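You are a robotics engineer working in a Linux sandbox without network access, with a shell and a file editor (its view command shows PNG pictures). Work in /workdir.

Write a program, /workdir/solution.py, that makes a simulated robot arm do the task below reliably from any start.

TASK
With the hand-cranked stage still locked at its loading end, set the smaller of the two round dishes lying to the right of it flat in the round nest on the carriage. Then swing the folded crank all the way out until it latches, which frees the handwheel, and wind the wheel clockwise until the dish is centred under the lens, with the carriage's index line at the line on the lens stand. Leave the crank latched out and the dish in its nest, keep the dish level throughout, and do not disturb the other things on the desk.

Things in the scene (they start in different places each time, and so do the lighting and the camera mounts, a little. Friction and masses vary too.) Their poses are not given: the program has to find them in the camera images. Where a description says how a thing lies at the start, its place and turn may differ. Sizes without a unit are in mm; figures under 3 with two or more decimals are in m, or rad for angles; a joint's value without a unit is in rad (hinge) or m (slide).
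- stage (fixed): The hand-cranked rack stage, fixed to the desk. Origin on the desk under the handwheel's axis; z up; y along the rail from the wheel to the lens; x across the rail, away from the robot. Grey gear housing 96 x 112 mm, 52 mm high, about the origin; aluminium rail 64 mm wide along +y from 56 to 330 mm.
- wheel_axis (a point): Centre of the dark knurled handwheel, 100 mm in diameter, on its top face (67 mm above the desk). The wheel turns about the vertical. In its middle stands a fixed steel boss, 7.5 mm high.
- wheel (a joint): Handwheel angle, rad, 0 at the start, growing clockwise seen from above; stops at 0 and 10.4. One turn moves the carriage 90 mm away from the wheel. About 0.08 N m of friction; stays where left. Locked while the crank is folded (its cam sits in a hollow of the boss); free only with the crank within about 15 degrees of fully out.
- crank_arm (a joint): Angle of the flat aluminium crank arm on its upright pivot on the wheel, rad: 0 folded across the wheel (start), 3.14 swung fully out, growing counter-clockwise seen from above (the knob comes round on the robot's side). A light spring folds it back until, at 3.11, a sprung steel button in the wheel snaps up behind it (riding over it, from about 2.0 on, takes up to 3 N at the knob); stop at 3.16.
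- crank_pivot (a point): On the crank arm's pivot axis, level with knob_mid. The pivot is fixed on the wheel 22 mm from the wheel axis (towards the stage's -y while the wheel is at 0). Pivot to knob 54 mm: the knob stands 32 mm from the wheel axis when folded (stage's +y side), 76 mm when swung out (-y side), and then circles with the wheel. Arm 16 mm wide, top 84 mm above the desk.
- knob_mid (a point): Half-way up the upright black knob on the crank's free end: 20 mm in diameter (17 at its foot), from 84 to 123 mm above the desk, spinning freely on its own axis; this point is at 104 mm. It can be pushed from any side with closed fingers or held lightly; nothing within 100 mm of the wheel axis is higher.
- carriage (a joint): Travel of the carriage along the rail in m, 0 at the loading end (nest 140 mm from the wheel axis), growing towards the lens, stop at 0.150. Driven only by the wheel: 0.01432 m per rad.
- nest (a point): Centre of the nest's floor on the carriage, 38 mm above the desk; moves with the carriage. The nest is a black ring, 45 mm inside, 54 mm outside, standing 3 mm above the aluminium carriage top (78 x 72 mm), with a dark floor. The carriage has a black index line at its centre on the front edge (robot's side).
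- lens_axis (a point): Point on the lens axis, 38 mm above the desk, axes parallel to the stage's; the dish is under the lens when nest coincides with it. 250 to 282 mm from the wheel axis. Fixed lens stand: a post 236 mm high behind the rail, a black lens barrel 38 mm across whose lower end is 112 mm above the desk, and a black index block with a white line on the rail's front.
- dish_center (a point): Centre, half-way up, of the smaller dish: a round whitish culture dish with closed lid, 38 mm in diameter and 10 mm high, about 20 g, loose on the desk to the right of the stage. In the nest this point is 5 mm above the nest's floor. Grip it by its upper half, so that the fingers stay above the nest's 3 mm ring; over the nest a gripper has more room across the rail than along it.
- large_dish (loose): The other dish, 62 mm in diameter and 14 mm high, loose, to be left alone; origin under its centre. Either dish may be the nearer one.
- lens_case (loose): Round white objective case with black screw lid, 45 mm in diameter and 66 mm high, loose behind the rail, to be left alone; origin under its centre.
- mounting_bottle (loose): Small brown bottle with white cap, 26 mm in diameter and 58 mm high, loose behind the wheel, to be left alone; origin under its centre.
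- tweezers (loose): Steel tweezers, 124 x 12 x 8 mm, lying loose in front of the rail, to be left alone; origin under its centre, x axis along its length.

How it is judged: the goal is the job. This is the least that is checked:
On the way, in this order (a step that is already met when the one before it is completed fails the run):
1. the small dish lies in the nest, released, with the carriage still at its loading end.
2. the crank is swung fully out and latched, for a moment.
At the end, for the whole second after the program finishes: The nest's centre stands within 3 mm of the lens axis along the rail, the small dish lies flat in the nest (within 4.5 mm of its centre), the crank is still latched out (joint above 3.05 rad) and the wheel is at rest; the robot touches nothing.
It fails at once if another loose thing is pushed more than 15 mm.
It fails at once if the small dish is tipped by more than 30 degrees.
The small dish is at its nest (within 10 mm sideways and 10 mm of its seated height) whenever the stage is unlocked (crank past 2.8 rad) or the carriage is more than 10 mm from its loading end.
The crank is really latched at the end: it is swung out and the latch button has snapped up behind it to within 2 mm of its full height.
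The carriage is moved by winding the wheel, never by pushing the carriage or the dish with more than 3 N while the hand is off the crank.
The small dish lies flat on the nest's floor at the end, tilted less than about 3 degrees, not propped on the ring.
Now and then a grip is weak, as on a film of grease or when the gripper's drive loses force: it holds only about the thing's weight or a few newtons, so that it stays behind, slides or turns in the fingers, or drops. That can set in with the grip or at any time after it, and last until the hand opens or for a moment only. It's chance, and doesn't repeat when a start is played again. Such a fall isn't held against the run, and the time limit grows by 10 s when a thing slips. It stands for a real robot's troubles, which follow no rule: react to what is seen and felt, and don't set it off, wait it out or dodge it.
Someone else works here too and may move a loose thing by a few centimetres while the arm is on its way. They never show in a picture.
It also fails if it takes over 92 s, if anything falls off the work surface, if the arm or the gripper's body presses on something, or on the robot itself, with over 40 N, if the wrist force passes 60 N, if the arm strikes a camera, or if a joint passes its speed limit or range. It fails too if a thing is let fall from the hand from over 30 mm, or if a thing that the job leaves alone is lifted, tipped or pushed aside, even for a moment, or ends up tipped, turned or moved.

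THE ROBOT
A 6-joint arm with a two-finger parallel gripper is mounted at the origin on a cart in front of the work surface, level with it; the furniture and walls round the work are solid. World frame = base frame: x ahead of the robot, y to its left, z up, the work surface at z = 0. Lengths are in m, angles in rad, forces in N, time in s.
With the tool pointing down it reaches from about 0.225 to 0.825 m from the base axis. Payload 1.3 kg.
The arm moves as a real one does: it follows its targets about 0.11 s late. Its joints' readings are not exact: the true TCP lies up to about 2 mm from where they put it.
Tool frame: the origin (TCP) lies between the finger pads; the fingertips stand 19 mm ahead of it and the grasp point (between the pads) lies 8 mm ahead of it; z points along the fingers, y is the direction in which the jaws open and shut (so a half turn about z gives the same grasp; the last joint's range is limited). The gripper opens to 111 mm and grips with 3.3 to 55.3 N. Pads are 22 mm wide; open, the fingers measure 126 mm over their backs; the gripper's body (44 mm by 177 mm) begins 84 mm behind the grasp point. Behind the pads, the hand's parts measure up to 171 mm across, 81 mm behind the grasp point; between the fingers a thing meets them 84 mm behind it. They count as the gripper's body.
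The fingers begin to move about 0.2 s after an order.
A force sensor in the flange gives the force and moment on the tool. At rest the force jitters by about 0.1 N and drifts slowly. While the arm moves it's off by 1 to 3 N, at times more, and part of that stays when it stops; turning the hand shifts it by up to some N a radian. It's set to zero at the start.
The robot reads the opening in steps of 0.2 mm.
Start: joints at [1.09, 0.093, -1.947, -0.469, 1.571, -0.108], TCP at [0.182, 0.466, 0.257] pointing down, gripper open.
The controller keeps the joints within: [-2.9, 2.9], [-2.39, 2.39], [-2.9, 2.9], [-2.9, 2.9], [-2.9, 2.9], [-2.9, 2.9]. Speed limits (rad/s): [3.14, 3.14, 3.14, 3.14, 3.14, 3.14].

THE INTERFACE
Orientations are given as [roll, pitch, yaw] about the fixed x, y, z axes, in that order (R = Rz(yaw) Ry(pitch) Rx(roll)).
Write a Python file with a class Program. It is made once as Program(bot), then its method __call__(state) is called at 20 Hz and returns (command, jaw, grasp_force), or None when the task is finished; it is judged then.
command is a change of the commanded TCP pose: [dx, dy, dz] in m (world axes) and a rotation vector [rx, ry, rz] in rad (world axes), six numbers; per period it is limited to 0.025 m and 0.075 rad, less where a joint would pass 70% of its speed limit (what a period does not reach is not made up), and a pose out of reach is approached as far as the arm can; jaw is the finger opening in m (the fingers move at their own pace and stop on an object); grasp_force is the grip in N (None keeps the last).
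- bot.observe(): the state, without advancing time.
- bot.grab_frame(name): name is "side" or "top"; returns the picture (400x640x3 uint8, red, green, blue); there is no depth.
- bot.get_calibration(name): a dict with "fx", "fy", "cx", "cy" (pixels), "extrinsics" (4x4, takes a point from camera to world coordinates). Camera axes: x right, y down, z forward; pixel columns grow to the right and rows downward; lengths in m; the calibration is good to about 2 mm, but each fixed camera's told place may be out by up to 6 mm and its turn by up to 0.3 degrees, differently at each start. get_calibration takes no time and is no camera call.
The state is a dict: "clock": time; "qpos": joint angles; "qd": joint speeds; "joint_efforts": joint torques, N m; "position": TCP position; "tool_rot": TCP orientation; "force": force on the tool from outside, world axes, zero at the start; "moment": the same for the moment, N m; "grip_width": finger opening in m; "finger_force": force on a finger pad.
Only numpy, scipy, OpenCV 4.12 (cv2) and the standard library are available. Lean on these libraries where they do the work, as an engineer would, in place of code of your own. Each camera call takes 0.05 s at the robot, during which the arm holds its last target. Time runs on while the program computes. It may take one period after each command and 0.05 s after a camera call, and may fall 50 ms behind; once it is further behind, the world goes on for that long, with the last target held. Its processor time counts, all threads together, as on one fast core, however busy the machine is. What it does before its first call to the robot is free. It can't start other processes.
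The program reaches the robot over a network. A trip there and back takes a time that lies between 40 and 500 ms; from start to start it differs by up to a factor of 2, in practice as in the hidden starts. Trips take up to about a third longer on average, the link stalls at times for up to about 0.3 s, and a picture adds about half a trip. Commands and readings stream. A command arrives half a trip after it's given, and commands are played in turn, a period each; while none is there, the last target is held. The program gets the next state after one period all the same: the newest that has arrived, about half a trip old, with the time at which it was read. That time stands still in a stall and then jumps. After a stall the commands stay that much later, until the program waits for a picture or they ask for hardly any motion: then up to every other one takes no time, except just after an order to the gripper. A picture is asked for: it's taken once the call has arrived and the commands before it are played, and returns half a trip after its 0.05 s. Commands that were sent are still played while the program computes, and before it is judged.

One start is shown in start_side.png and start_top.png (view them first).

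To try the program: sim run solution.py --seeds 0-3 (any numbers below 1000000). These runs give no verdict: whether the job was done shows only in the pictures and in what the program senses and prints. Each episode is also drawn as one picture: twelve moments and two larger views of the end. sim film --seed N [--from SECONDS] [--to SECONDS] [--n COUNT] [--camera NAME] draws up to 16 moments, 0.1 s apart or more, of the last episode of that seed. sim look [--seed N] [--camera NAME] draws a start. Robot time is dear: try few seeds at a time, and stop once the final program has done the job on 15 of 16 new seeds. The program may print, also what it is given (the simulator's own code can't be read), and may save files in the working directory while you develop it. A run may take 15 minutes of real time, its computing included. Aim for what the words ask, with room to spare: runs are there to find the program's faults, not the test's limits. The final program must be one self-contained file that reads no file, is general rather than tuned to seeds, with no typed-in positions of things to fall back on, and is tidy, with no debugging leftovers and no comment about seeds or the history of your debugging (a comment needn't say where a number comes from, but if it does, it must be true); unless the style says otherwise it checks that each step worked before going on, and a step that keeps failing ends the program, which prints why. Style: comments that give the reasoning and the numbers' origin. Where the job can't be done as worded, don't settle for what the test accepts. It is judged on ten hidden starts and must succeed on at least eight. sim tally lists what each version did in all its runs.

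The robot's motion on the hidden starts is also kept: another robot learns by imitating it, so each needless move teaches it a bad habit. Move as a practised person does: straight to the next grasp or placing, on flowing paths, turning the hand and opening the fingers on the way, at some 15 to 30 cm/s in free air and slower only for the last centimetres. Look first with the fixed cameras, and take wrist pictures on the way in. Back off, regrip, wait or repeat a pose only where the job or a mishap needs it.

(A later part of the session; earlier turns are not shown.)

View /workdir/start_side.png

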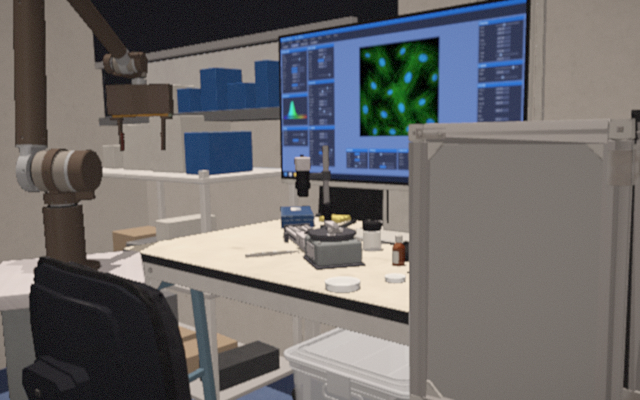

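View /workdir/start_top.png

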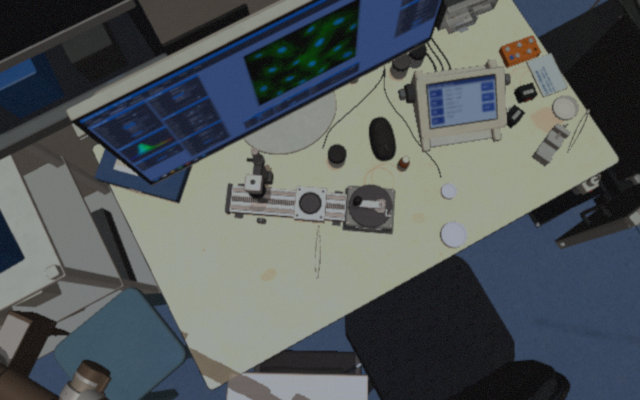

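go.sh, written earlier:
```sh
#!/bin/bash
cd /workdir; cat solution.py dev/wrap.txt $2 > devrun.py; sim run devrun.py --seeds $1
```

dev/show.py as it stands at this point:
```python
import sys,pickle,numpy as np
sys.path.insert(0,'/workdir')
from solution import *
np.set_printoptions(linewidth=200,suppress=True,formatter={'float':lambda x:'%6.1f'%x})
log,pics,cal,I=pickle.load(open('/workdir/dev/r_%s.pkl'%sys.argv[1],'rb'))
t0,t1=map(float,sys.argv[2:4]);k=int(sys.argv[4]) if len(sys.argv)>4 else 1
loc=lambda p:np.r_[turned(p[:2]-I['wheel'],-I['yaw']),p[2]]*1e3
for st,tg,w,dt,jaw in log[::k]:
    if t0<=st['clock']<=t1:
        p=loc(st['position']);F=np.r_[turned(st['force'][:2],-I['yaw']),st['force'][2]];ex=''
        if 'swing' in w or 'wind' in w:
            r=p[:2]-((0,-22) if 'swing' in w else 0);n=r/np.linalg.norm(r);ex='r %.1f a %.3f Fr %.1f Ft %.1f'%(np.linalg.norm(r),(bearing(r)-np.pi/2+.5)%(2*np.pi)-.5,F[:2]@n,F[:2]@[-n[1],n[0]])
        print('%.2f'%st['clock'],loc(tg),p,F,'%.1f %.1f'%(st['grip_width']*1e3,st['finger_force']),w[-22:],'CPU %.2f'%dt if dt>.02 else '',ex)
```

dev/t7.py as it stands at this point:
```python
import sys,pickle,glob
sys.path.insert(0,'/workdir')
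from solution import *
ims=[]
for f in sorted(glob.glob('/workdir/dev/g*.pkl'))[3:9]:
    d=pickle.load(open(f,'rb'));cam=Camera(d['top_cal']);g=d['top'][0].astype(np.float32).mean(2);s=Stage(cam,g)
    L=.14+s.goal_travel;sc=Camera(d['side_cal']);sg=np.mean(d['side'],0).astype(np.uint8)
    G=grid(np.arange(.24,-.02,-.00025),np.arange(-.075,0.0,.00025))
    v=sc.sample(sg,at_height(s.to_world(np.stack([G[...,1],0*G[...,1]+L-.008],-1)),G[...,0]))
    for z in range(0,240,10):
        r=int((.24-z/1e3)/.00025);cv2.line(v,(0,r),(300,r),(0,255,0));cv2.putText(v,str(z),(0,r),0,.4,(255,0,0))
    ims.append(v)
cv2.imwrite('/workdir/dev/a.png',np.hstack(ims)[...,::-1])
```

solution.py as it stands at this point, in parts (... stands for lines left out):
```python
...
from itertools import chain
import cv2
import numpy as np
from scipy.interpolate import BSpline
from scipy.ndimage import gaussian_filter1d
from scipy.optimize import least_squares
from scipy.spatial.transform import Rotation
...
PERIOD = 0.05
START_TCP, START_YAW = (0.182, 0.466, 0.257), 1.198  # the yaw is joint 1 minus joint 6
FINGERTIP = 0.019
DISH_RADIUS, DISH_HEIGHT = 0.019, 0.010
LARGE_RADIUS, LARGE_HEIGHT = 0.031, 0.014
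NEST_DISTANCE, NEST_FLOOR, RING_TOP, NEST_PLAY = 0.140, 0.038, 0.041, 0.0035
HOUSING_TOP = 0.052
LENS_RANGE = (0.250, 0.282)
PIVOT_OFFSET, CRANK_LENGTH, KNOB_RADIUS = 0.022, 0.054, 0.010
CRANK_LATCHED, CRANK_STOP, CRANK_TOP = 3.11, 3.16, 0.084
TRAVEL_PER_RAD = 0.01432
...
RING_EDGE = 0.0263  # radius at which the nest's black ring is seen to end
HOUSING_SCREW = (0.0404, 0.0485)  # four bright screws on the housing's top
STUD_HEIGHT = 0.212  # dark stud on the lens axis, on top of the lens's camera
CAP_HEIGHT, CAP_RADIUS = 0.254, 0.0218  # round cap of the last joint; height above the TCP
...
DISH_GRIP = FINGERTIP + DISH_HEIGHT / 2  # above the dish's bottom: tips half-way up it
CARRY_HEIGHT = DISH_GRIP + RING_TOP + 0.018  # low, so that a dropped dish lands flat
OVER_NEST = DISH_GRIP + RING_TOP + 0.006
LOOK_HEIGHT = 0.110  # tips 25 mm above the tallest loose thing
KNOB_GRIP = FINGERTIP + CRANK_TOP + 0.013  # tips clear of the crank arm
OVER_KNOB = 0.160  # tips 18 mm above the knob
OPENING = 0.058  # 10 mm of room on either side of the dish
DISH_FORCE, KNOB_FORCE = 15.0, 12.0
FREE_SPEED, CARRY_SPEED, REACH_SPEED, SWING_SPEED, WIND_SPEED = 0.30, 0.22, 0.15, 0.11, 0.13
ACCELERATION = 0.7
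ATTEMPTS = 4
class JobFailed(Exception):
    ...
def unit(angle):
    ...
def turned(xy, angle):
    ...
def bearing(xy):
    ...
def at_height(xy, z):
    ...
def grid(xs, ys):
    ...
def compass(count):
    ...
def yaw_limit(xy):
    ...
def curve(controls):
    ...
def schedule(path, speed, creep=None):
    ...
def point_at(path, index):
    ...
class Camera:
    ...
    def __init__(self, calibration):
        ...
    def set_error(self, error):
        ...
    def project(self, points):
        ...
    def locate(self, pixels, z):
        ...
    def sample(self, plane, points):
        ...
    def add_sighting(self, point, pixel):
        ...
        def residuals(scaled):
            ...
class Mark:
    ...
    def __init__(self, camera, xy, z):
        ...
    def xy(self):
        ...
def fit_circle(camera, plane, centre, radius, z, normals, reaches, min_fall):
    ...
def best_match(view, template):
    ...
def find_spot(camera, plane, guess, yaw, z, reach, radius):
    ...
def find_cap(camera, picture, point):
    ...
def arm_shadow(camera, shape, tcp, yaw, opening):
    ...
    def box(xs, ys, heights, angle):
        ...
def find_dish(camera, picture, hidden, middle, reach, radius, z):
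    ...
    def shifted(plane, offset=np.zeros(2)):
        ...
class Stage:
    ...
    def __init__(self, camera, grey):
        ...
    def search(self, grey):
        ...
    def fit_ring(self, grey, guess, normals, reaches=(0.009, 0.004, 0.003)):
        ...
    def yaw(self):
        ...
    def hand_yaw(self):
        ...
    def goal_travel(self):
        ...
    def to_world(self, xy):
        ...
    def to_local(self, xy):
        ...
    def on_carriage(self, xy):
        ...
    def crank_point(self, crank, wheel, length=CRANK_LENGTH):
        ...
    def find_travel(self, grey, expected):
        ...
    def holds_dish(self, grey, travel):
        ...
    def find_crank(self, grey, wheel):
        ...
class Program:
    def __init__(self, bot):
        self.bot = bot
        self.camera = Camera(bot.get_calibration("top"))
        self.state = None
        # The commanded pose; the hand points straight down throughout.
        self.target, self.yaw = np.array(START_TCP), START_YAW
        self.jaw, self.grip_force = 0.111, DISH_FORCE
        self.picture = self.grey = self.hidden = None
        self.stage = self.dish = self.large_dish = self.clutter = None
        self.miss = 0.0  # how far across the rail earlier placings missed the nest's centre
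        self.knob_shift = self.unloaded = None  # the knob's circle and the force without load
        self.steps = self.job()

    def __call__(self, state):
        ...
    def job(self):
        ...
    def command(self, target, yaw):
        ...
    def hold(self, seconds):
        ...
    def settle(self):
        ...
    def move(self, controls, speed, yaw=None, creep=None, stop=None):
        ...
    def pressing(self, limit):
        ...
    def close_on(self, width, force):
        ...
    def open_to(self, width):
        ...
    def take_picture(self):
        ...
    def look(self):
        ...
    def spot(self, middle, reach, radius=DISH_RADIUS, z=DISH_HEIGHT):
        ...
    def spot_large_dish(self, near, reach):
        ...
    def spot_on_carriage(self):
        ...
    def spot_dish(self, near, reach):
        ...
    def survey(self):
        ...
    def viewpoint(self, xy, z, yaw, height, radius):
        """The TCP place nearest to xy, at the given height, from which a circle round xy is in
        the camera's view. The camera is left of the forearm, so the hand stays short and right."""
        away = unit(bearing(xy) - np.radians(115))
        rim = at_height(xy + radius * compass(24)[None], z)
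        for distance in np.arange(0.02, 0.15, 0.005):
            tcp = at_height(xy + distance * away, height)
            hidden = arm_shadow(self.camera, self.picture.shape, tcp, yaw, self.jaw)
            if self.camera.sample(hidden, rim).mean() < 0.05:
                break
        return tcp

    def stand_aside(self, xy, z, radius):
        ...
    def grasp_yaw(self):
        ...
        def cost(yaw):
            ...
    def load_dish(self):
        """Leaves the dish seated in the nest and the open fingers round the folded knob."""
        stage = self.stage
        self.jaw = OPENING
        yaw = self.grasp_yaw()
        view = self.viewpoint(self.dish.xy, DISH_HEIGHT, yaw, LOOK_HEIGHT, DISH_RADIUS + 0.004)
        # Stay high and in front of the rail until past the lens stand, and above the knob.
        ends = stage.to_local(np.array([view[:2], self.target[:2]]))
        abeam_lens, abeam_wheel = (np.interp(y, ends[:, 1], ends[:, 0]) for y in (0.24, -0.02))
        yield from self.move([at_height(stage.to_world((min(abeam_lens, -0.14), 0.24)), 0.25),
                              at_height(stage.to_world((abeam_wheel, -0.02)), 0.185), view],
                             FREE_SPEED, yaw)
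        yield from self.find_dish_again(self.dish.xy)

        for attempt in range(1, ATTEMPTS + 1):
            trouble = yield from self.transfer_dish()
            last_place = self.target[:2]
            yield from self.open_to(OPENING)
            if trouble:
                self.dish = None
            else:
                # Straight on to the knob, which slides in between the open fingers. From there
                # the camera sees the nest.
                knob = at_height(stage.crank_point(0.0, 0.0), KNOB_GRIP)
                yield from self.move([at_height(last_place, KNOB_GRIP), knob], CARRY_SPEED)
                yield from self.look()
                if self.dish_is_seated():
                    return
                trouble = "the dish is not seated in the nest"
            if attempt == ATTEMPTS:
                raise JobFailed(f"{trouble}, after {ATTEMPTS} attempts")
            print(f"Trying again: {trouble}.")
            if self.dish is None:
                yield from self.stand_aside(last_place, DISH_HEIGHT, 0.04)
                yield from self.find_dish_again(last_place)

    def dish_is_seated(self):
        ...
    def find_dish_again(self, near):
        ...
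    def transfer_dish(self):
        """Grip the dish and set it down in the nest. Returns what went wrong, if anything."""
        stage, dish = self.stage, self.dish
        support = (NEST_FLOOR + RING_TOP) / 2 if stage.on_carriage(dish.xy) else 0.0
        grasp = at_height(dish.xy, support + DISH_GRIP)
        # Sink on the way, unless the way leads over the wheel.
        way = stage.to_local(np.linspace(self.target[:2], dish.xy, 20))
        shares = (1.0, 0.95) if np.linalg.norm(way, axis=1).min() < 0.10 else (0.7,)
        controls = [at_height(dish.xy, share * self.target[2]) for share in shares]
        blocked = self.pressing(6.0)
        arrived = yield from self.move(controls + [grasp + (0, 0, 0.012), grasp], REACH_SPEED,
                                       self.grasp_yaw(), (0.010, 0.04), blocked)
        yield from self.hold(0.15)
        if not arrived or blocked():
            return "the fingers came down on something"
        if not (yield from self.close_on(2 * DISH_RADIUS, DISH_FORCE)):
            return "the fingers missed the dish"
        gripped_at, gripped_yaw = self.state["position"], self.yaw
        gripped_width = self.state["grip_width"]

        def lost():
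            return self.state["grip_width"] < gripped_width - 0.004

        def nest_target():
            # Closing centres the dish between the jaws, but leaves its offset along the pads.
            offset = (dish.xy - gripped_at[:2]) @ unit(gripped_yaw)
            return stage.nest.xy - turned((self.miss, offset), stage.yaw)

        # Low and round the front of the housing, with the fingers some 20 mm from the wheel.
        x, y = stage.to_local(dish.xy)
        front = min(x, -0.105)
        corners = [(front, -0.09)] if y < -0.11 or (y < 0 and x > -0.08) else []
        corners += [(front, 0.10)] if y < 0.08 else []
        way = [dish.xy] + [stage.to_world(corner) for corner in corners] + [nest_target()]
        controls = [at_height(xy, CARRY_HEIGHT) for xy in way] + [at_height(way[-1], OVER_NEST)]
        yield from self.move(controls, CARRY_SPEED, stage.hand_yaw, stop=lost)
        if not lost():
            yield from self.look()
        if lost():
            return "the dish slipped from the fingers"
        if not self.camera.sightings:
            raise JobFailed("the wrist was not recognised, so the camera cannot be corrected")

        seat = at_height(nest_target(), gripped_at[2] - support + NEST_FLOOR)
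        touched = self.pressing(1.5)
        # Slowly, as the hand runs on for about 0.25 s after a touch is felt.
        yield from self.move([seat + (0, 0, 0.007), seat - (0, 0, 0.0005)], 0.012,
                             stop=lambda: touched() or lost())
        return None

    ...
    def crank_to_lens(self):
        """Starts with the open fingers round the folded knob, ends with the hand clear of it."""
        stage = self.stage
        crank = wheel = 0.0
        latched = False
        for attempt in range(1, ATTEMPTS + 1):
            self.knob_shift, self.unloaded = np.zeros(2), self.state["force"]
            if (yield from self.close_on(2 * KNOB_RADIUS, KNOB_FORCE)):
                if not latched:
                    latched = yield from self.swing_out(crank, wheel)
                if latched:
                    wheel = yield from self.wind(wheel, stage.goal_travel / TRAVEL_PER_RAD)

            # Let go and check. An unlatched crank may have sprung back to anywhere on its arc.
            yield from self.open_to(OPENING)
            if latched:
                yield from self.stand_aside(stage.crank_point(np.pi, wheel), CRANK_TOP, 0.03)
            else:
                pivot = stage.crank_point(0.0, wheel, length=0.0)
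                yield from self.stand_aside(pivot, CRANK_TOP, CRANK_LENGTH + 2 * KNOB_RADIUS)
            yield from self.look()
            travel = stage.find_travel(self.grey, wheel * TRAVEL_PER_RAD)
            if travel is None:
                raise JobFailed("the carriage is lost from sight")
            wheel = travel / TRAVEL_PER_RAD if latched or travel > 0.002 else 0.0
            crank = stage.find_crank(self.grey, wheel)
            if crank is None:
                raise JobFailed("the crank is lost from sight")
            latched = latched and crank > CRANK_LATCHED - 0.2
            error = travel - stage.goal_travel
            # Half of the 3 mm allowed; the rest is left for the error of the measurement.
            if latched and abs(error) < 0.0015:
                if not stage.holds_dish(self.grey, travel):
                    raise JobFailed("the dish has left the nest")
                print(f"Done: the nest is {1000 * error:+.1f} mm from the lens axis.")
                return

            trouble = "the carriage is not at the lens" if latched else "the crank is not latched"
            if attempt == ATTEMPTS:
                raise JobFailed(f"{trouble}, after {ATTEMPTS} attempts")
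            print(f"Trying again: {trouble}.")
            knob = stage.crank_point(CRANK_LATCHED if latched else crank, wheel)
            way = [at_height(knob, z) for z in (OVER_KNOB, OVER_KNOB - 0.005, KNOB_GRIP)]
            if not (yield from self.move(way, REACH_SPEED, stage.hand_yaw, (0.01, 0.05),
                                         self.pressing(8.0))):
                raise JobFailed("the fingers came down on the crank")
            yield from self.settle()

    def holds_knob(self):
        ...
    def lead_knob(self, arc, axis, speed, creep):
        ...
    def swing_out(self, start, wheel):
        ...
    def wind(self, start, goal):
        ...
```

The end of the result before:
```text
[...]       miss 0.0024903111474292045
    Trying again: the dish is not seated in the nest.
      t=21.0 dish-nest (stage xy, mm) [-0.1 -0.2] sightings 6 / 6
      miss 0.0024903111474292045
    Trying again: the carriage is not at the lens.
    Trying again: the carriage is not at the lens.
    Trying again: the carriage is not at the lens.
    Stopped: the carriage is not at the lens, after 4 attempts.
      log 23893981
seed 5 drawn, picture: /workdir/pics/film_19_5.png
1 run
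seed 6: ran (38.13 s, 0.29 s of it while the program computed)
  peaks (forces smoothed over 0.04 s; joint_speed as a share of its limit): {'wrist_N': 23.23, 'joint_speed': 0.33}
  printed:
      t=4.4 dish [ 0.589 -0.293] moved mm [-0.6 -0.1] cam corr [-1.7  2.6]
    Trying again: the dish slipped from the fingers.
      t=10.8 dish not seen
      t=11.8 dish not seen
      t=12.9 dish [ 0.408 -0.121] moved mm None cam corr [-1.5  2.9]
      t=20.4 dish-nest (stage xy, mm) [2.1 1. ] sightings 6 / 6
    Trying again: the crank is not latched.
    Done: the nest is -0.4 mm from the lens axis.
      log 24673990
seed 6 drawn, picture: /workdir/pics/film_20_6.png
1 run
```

```bash
cd /workdir; cat > dev/pp.py <<'E'
import sys,pickle,cv2,numpy as np
log,pics,cal,I=pickle.load(open('/workdir/dev/r_%s.pkl'%sys.argv[1],'rb'))
ims=[cv2.putText(cv2.resize(p[0][110:330,200:520],None,fx=1.8,fy=1.8,interpolation=cv2.INTER_CUBIC),'%.1f'%p[1]['clock'],(5,20),0,.7,(255,255,0),2) for p in pics]
ims+=[0*ims[0]]*(-len(ims)%3)
cv2.imwrite('/workdir/dev/a.png',np.vstack([np.hstack(ims[i:i+3]) for i in range(0,len(ims),3)])[...,::-1])
E
python3 dev/pp.py 24673990; python3 dev/show.py 24673990 7.8 9.6 2
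```

View /workdir/dev/a.png

```text
7.83 [-105.3   -2.6   83.0] [-100.7  -55.1   82.0] [  -1.8   -0.1   -0.6] 37.0 15.0 transfer_dish/move  
7.94 [-105.1   19.4   83.0] [-106.0  -31.9   82.2] [  -1.5   -0.4   -0.2] 37.0 15.0 transfer_dish/move  
8.04 [-103.2   41.3   83.0] [-107.8  -10.2   82.3] [  -1.7   -0.5   -0.7] 40.4 0.0 transfer_dish/move  
8.13 [ -99.0   62.9   83.0] [-107.3    9.8   82.5] [  -2.2   -0.1   -0.1] 44.4 0.0 transfer_dish/move  
8.23 [ -91.4   83.5   83.0] [-105.0   31.6   82.5] [  -1.1    0.0   -0.9] 42.4 0.0 transfer_dish/move  
8.33 [ -86.0   93.1   83.0] [-101.1   53.3   82.6] [  -2.1   -0.0    0.6] 29.1 0.0 open_to  
8.43 [ -86.0   93.1   83.0] [ -94.6   75.0   83.9] [  -1.4    0.8   -0.2] 13.5 0.0 open_to  
8.54 [ -86.0   93.1   83.0] [ -88.9   90.0   84.8] [  -1.8    0.6    0.2] 1.6 0.0 open_to  
8.64 [ -86.0   93.1   83.0] [ -88.2   85.4   84.6] [  -1.7    0.2   -0.1] 4.0 0.0 open_to  
8.74 [ -86.0   93.1   83.0] [ -87.2   88.4   84.2] [  -1.8    0.7    0.1] 17.8 0.0 open_to  
8.84 [ -86.0   93.1   83.2] [ -86.5   91.5   83.9] [  -1.8   -0.0   -0.1] 33.5 0.0 stand_aside/move  
8.94 [ -86.0   93.1   86.9] [ -86.2   92.8   83.6] [  -1.7   -0.0   -0.6] 49.3 0.0 stand_aside/move  
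9.03 [ -86.0   93.1   97.4] [ -86.2   93.1   83.6] [  -1.7    0.3   -0.0] 56.8 0.0 stand_aside/move  
9.13 [ -86.0   93.1  114.8] [ -87.9   93.4   84.1] [  -2.1    0.0   -1.5] 57.8 0.0 stand_aside/move  
9.23 [ -86.0   93.1  134.7] [ -87.5   93.4   94.3] [  -1.6   -0.8   -0.8] 58.0 0.0 stand_aside/move  
9.34 [ -86.0   93.1  148.9] [ -87.2   93.4  112.5] [  -0.9    0.3   -1.6] 58.0 0.0 stand_aside/move  
9.43 [ -86.0   93.1  156.2] [ -86.3   93.3  130.2] [  -1.2    0.5   -0.6] 58.0 0.0 stand_aside/move  
9.53 [ -87.1   91.2  158.2] [ -86.0   93.3  144.9] [  -1.9    0.2    0.8] 58.0 0.0 stand_aside/move
```

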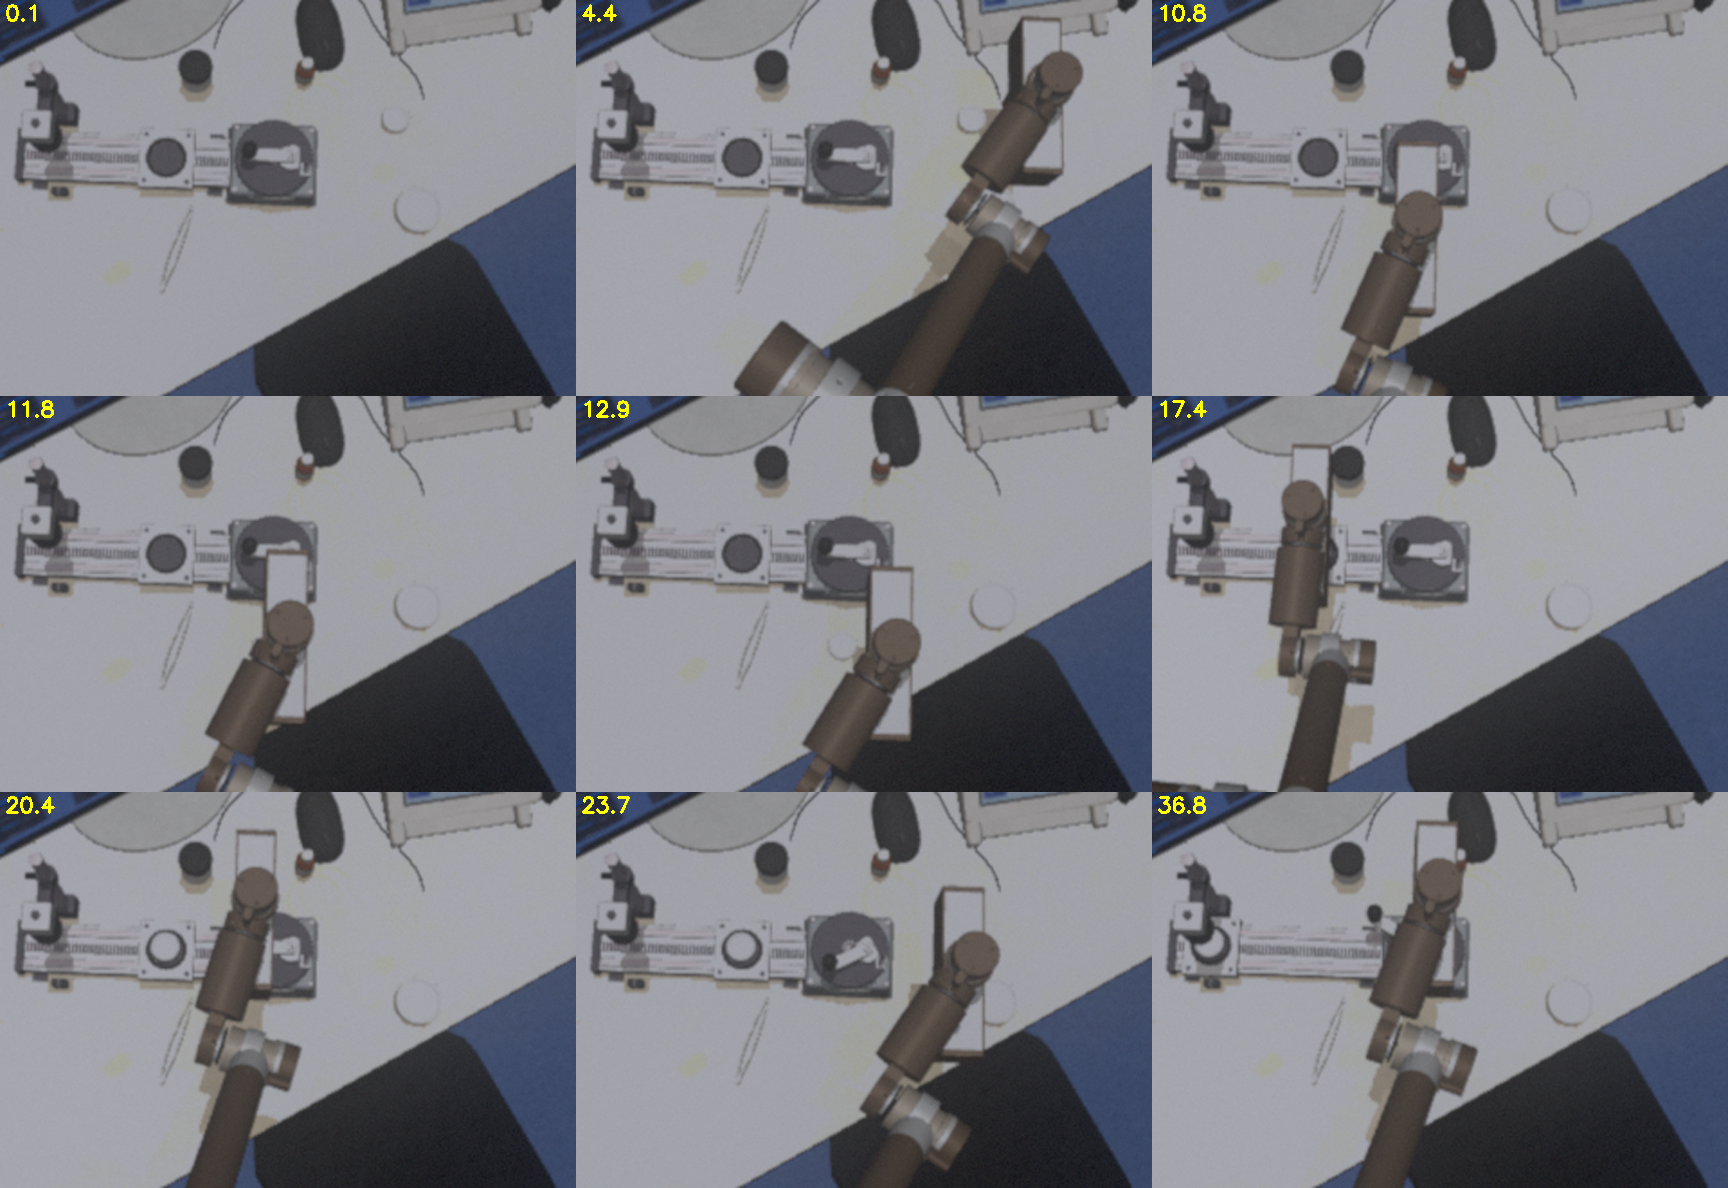

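```bash
cd /workdir; python3 - <<'E'
s=open('solution.py').read()
def rep(a,b):
    global s
    assert s.count(a)==1,(s.count(a),a); s=s.replace(a,b)
rep("            last_place = self.target[:2]\n","")
rep("[at_height(last_place, KNOB_GRIP), knob]","[at_height(self.target[:2], KNOB_GRIP), knob]")
rep('''self.stand_aside(last_place, DISH_HEIGHT, 0.04)
                yield from self.find_dish_again(last_place)''','''self.stand_aside(self.last_place, DISH_HEIGHT, 0.05)
                yield from self.find_dish_again(self.last_place)''')
rep('''        stage, dish = self.stage, self.dish
''','''        stage, dish = self.stage, self.dish
        self.last_place = dish.xy
''')
rep('''            return self.state["grip_width"] < gripped_width - 0.004
''','''            """Whether the fingers have closed further. Notes where the dish was last held."""
            narrowing = gripped_width - self.state["grip_width"]
            if abs(narrowing) < 0.001:
                self.last_place = self.state["position"][:2]
            return narrowing > 0.004
''')
rep("        self.miss = 0.0 ","        self.last_place = None  # where to search if the dish gets lost\n        self.miss = 0.0 ")
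rep("np.arange(0.02, 0.15, 0.005)","np.arange(0.02, 0.2, 0.005)")
rep('''        latched = False
        for attempt''','''        latched, at_knob = False, True
        for attempt''')
rep("            if (yield from self.close_on(2 * KNOB_RADIUS, KNOB_FORCE)):","            if at_knob and (yield from self.close_on(2 * KNOB_RADIUS, KNOB_FORCE)):")
rep('''            if not (yield from self.move(way, REACH_SPEED, stage.hand_yaw, (0.01, 0.05),
                                         self.pressing(8.0))):
                raise JobFailed("the fingers came down on the crank")
            yield from self.settle()
''','''            # Slowly past the knob's top, in case the spring has moved it under a finger.
            at_knob = yield from self.move(way, REACH_SPEED, stage.hand_yaw, (0.032, 0.04),
                                           self.pressing(6.0))
            if at_knob:
                yield from self.settle()
''')
open('solution.py','w').write(s)
E
cat > dev/fault1.txt <<'E'

_Q=Program
class Program(_Q):
    """dish left behind at the lift, knob lost while winding"""
    n=m=0
    def __call__(s,st):
        r=super().__call__(st)
        if not r: return r
        w=s.where()
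        if s.m or ('transfer_dish/move' in w and s.jaw==0):
            s.m+=1
            if s.m<7: return r[0],0.045,r[2]
        if s.n or 'wind' in w:
            s.n+=1
            if 35<s.n<42: return r[0],0.06,r[2]
        return r
    def holds_knob(s): return super().holds_knob() and not 42<=s.n<=55
E
sed -i 's/10<s.n<18/22<s.n<29/; s/18<=s.n<=25/29<=s.n<=40/; s/\[1\]>-.03/[1]>.02/' dev/fault2.txt
dev/go.sh 7 dev/fault1.txt;dev/go.sh 8 dev/fault2.txt
```

```text
seed 7: ran (41.38 s, 0.21 s of it while the program computed)
  peaks (forces smoothed over 0.04 s; joint_speed as a share of its limit): {'wrist_N': 22.88, 'joint_speed': 0.34}
  printed:
      t=4.2 dish [ 0.583 -0.254] moved mm [-0.4 -0.2] cam corr [-1.1  0.2]
    Trying again: the dish slipped from the fingers.
      t=9.5 dish [ 0.585 -0.254] moved mm None cam corr [-1.   0.2]
      t=18.0 dish-nest (stage xy, mm) [3.5 0.4] sightings 4 / 4
    Trying again: the dish is not seated in the nest.
      t=24.5 dish-nest (stage xy, mm) [0.1 0.6] sightings 6 / 6
    Trying again: the carriage is not at the lens.
    Done: the nest is -1.0 mm from the lens axis.
      log 26363682
seed 7 drawn, picture: /workdir/pics/film_21_7.png
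1 run
seed 8: ran (28.07 s, 0.25 s of it while the program computed)
  peaks (forces smoothed over 0.04 s; joint_speed as a share of its limit): {'wrist_N': 4.78, 'joint_speed': 0.47}
  printed:
      t=4.2 dish [ 0.555 -0.207] moved mm [-0.3  0. ] cam corr [0.3 3.8]
    Trying again: the dish slipped from the fingers.
      t=11.4 dish-nest (stage xy, mm) [-2.9 -1.6] sightings 2 / 2
    Trying again: the fingers missed the dish.
      t=17.2 dish-nest (stage xy, mm) [-3.1 -0.7] sightings 3 / 3
    Trying again: the fingers missed the dish.
      t=23.1 dish-nest (stage xy, mm) [-3.1 -1.2] sightings 4 / 4
    Stopped: the fingers missed the dish, after 4 attempts.
      log 23783899
seed 8 drawn, picture: /workdir/pics/film_22_8.png
1 run
```

```bash
cd /workdir; python3 dev/pp.py 23783899; python3 dev/show.py 26363682 14.2 17.2; python3 dev/summ.py 26363682 24673990
```

View /workdir/dev/a.png

```text
14.20 [ -11.1  135.9   79.5] [ -78.6   99.5   84.3] [  -2.1    0.8   -0.0] 37.0 15.0 transfer_dish/move  
14.26 [  -5.5  138.0   77.5] [ -68.8  110.2   84.4] [  -2.1    2.8   -0.2] 37.0 15.0 transfer_dish/move  
14.30 [  -1.8  139.4   75.1] [ -61.4  113.2   84.4] [  -2.2    0.3   -1.2] 37.0 15.0 transfer_dish/move  
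14.36 [  -0.2  140.0   72.7] [ -49.9  117.4   84.5] [  -1.1   -0.1   -1.2] 37.0 15.0 transfer_dish/move  
14.41 [   0.1  140.1   71.4] [ -39.7  121.6   84.3] [  -0.1    1.2   -0.5] 37.0 15.0 transfer_dish/move  
14.44 [   0.1  140.2   71.0] [ -33.1  124.6   83.9] [  -1.0    0.8   -1.3] 37.0 15.0 transfer_dish/move  
14.50 [   0.1  140.2   71.0] [ -22.6  129.2   82.9] [  -0.8    0.1   -1.2] 37.0 15.0 transfer_dish/move  
14.55 [   0.1  140.2   71.0] [ -15.1  132.4   81.6] [  -0.2    1.9   -1.3] 37.0 15.0 nsfer_dish/look/settle  
14.61 [   0.1  140.2   71.0] [  -8.6  134.7   79.3] [  -0.7    1.1   -1.6] 37.0 15.0 nsfer_dish/look/settle  
14.66 [   0.1  140.2   71.0] [  -5.2  136.2   76.7] [  -0.7    1.2   -0.8] 37.0 15.0 nsfer_dish/look/settle  
14.69 [   0.1  140.2   71.0] [  -4.2  137.0   74.8] [  -0.5    1.0   -0.6] 37.0 15.0 nsfer_dish/look/settle  
14.76 [   0.1  140.2   71.0] [  -3.3  137.9   72.1] [  -0.7    0.8   -1.1] 37.0 15.0 nsfer_dish/look/settle  
14.80 [   0.1  140.2   71.0] [  -2.6  138.3   71.7] [  -1.0    0.9   -0.5] 37.0 15.0 nsfer_dish/look/settle  
14.86 [   0.1  140.2   71.0] [  -1.6  138.7   71.6] [  -0.5    0.5   -0.2] 37.0 15.0 nsfer_dish/look/settle  
14.91 [   0.1  140.2   70.9] [  -1.1  138.9   71.6] [  -0.7    0.4   -0.0] 37.0 15.0 transfer_dish/move CPU 0.02 
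15.13 [   0.1  140.2   70.5] [  -0.2  139.7   71.5] [  -1.0    0.6   -0.6] 37.0 15.0 transfer_dish/move  
15.18 [   0.1  140.2   69.9] [  -0.2  139.8   71.4] [  -1.0    0.6   -0.7] 37.0 15.0 transfer_dish/move  
15.22 [   0.1  140.2   69.3] [  -0.1  139.8   71.4] [  -0.7    0.5   -0.8] 37.0 15.0 transfer_dish/move  
15.22 [   0.1  140.2   68.7] [  -0.1  139.8   71.4] [  -0.7    0.5   -0.8] 37.0 15.0 transfer_dish/move  
15.32 [   0.1  140.2   68.1] [   0.1  139.9   71.0] [  -0.6    0.3   -0.5] 37.0 15.0 transfer_dish/move  
15.38 [   0.1  140.2   67.5] [   0.2  139.9   70.6] [  -1.1    0.5   -0.4] 37.0 15.0 transfer_dish/move  
15.43 [   0.1  140.2   66.9] [   0.4  139.9   70.4] [  -1.0    0.7   -0.7] 37.0 15.0 transfer_dish/move  
15.47 [   0.1  140.2   66.3] [   0.5  139.9   69.9] [  -1.0    0.7   -0.8] 37.0 15.0 transfer_dish/move  
15.53 [   0.1  140.2   65.7] [   0.7  139.9   69.3] [  -1.4    0.7   -0.8] 37.0 15.0 transfer_dish/move  
15.58 [   0.1  140.2   65.1] [   0.9  139.9   68.9] [  -1.3    0.7   -0.7] 37.0 15.0 transfer_dish/move  
15.62 [   0.1  140.2   64.5] [   1.1  139.9   68.5] [  -0.9    0.4   -0.6] 37.0 15.0 transfer_dish/move  
15.68 [   0.1  140.2   63.9] [   1.3  139.8   67.9] [  -1.0    0.7   -0.6] 37.0 15.0 transfer_dish/move  
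15.72 [   0.1  140.2   63.3] [   1.4  139.8   67.5] [  -0.8    0.5   -0.7] 37.0 15.0 transfer_dish/move  
15.78 [   0.1  140.2   62.7] [   1.6  139.8   66.9] [  -0.8    0.7   -0.5] 37.0 15.0 transfer_dish/move  
15.82 [   0.1  140.2   62.3] [   1.8  139.8   66.5] [  -1.1    0.7   -0.6] 37.0 15.0 transfer_dish/move  
15.88 [   0.1  140.2   62.1] [   2.0  139.7   65.9] [  -1.1    1.1   -0.4] 37.0 15.0 transfer_dish/move  
15.93 [   0.1  140.2   62.1] [   2.2  139.7   65.5] [  -1.2    1.0   -0.4] 37.0 15.0 transfer_dish/move  
15.98 [   0.1  140.2   62.1] [   2.3  139.7   65.0] [  -1.5    0.8    1.1] 37.0 15.0 open_to  
16.03 [   0.1  140.2   62.1] [   2.4  139.7   64.9] [  -1.9    1.0    2.6] 37.0 15.0 open_to  
16.08 [   0.1  140.2   62.1] [   2.5  139.6   64.8] [  -2.2    0.6    3.6] 37.0 15.0 open_to  
16.11 [   0.1  140.2   62.1] [   2.5  139.6   64.8] [  -2.0    1.0    3.9] 37.0 15.0 open_to  
16.18 [   0.1  140.2   62.1] [   2.4  139.6   64.7] [  -1.5    0.7    4.2] 37.0 15.0 open_to  
16.23 [   0.1  140.2   62.1] [   2.4  139.6   64.7] [  -1.4    0.7    4.2] 37.0 15.0 open_to  
16.27 [   0.1  140.2   62.1] [   2.4  139.6   64.7] [  -1.0    0.7    4.6] 37.0 15.0 open_to  
16.33 [   0.1  140.2   62.3] [   0.5  139.8   62.7] [  -1.2    0.4   -1.5] 41.4 0.0 move  
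16.38 [   0.1  140.2   63.4] [  -0.9  139.9   61.5] [  -1.6    0.7   -1.2] 46.9 0.0 move  
16.43 [   0.1  140.1   66.1] [  -0.4  139.9   61.8] [  -0.2    0.5    0.1] 53.5 0.0 move  
16.48 [   0.1  139.5   70.4] [  -0.6  139.8   61.7] [  -0.8    0.3   -0.6] 56.4 0.0 move  
16.53 [   0.1  138.0   76.3] [  -0.7  139.9   61.6] [  -0.7    0.9   -0.6] 57.6 0.0 move  
16.58 [   0.1  135.0   83.2] [  -0.6  139.9   61.7] [  -0.6    0.8    0.4] 57.8 0.0 move  
16.62 [   0.1  130.1   90.0] [  -2.2  140.0   60.7] [  -0.3    0.9   -1.3] 58.0 0.0 move  
16.67 [   0.1  123.4   96.3] [  -4.0  140.1   60.9] [  -0.8    1.0   -1.9] 58.0 0.0 move  
16.71 [   0.1  114.8  101.7] [  -4.4  140.2   64.1] [  -0.1    1.0   -1.2] 58.0 0.0 move  
16.77 [   0.1  104.9  106.1] [  -4.8  139.5   70.4] [  -0.6    1.3   -1.8] 58.0 0.0 move  
16.82 [   0.1   94.4  109.4] [  -4.8  136.8   76.7] [  -0.2    1.5   -0.5] 58.0 0.0 move  
16.88 [   0.1   83.7  111.9] [  -4.3  131.4   84.5] [  -0.7    0.7   -0.7] 58.0 0.0 move  
16.93 [   0.1   72.9  113.6] [  -4.0  123.5   91.7] [  -0.9    1.8   -0.3] 58.0 0.0 move  
16.98 [   0.1   62.4  114.8] [  -3.7  115.0   96.9] [  -0.8    1.4   -0.7] 58.0 0.0 move  
17.02 [   0.1   53.1  115.4] [  -3.6  108.6   99.8] [  -0.6    1.0    0.2] 58.0 0.0 move  
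17.08 [   0.1   45.5  115.8] [  -3.5   95.0  104.2] [  -0.2    1.6   -0.7] 58.0 0.0 move  
17.13 [   0.1   39.6  115.9] [  -3.4   84.4  106.5] [  -0.9    1.6    0.2] 58.0 0.0 move  
17.18 [   0.1   35.5  116.0] [  -3.4   73.9  108.1] [  -0.2    0.8    0.9] 58.0 0.0 move  
26363682
Traceback (most recent call last):
  File "/workdir/dev/summ.py", line 9, in <module>
    i=max(i for i,l in enumerate(log) if l[2].endswith('transfer_dish/open_to'))
ValueError: max() iterable argument is empty
```

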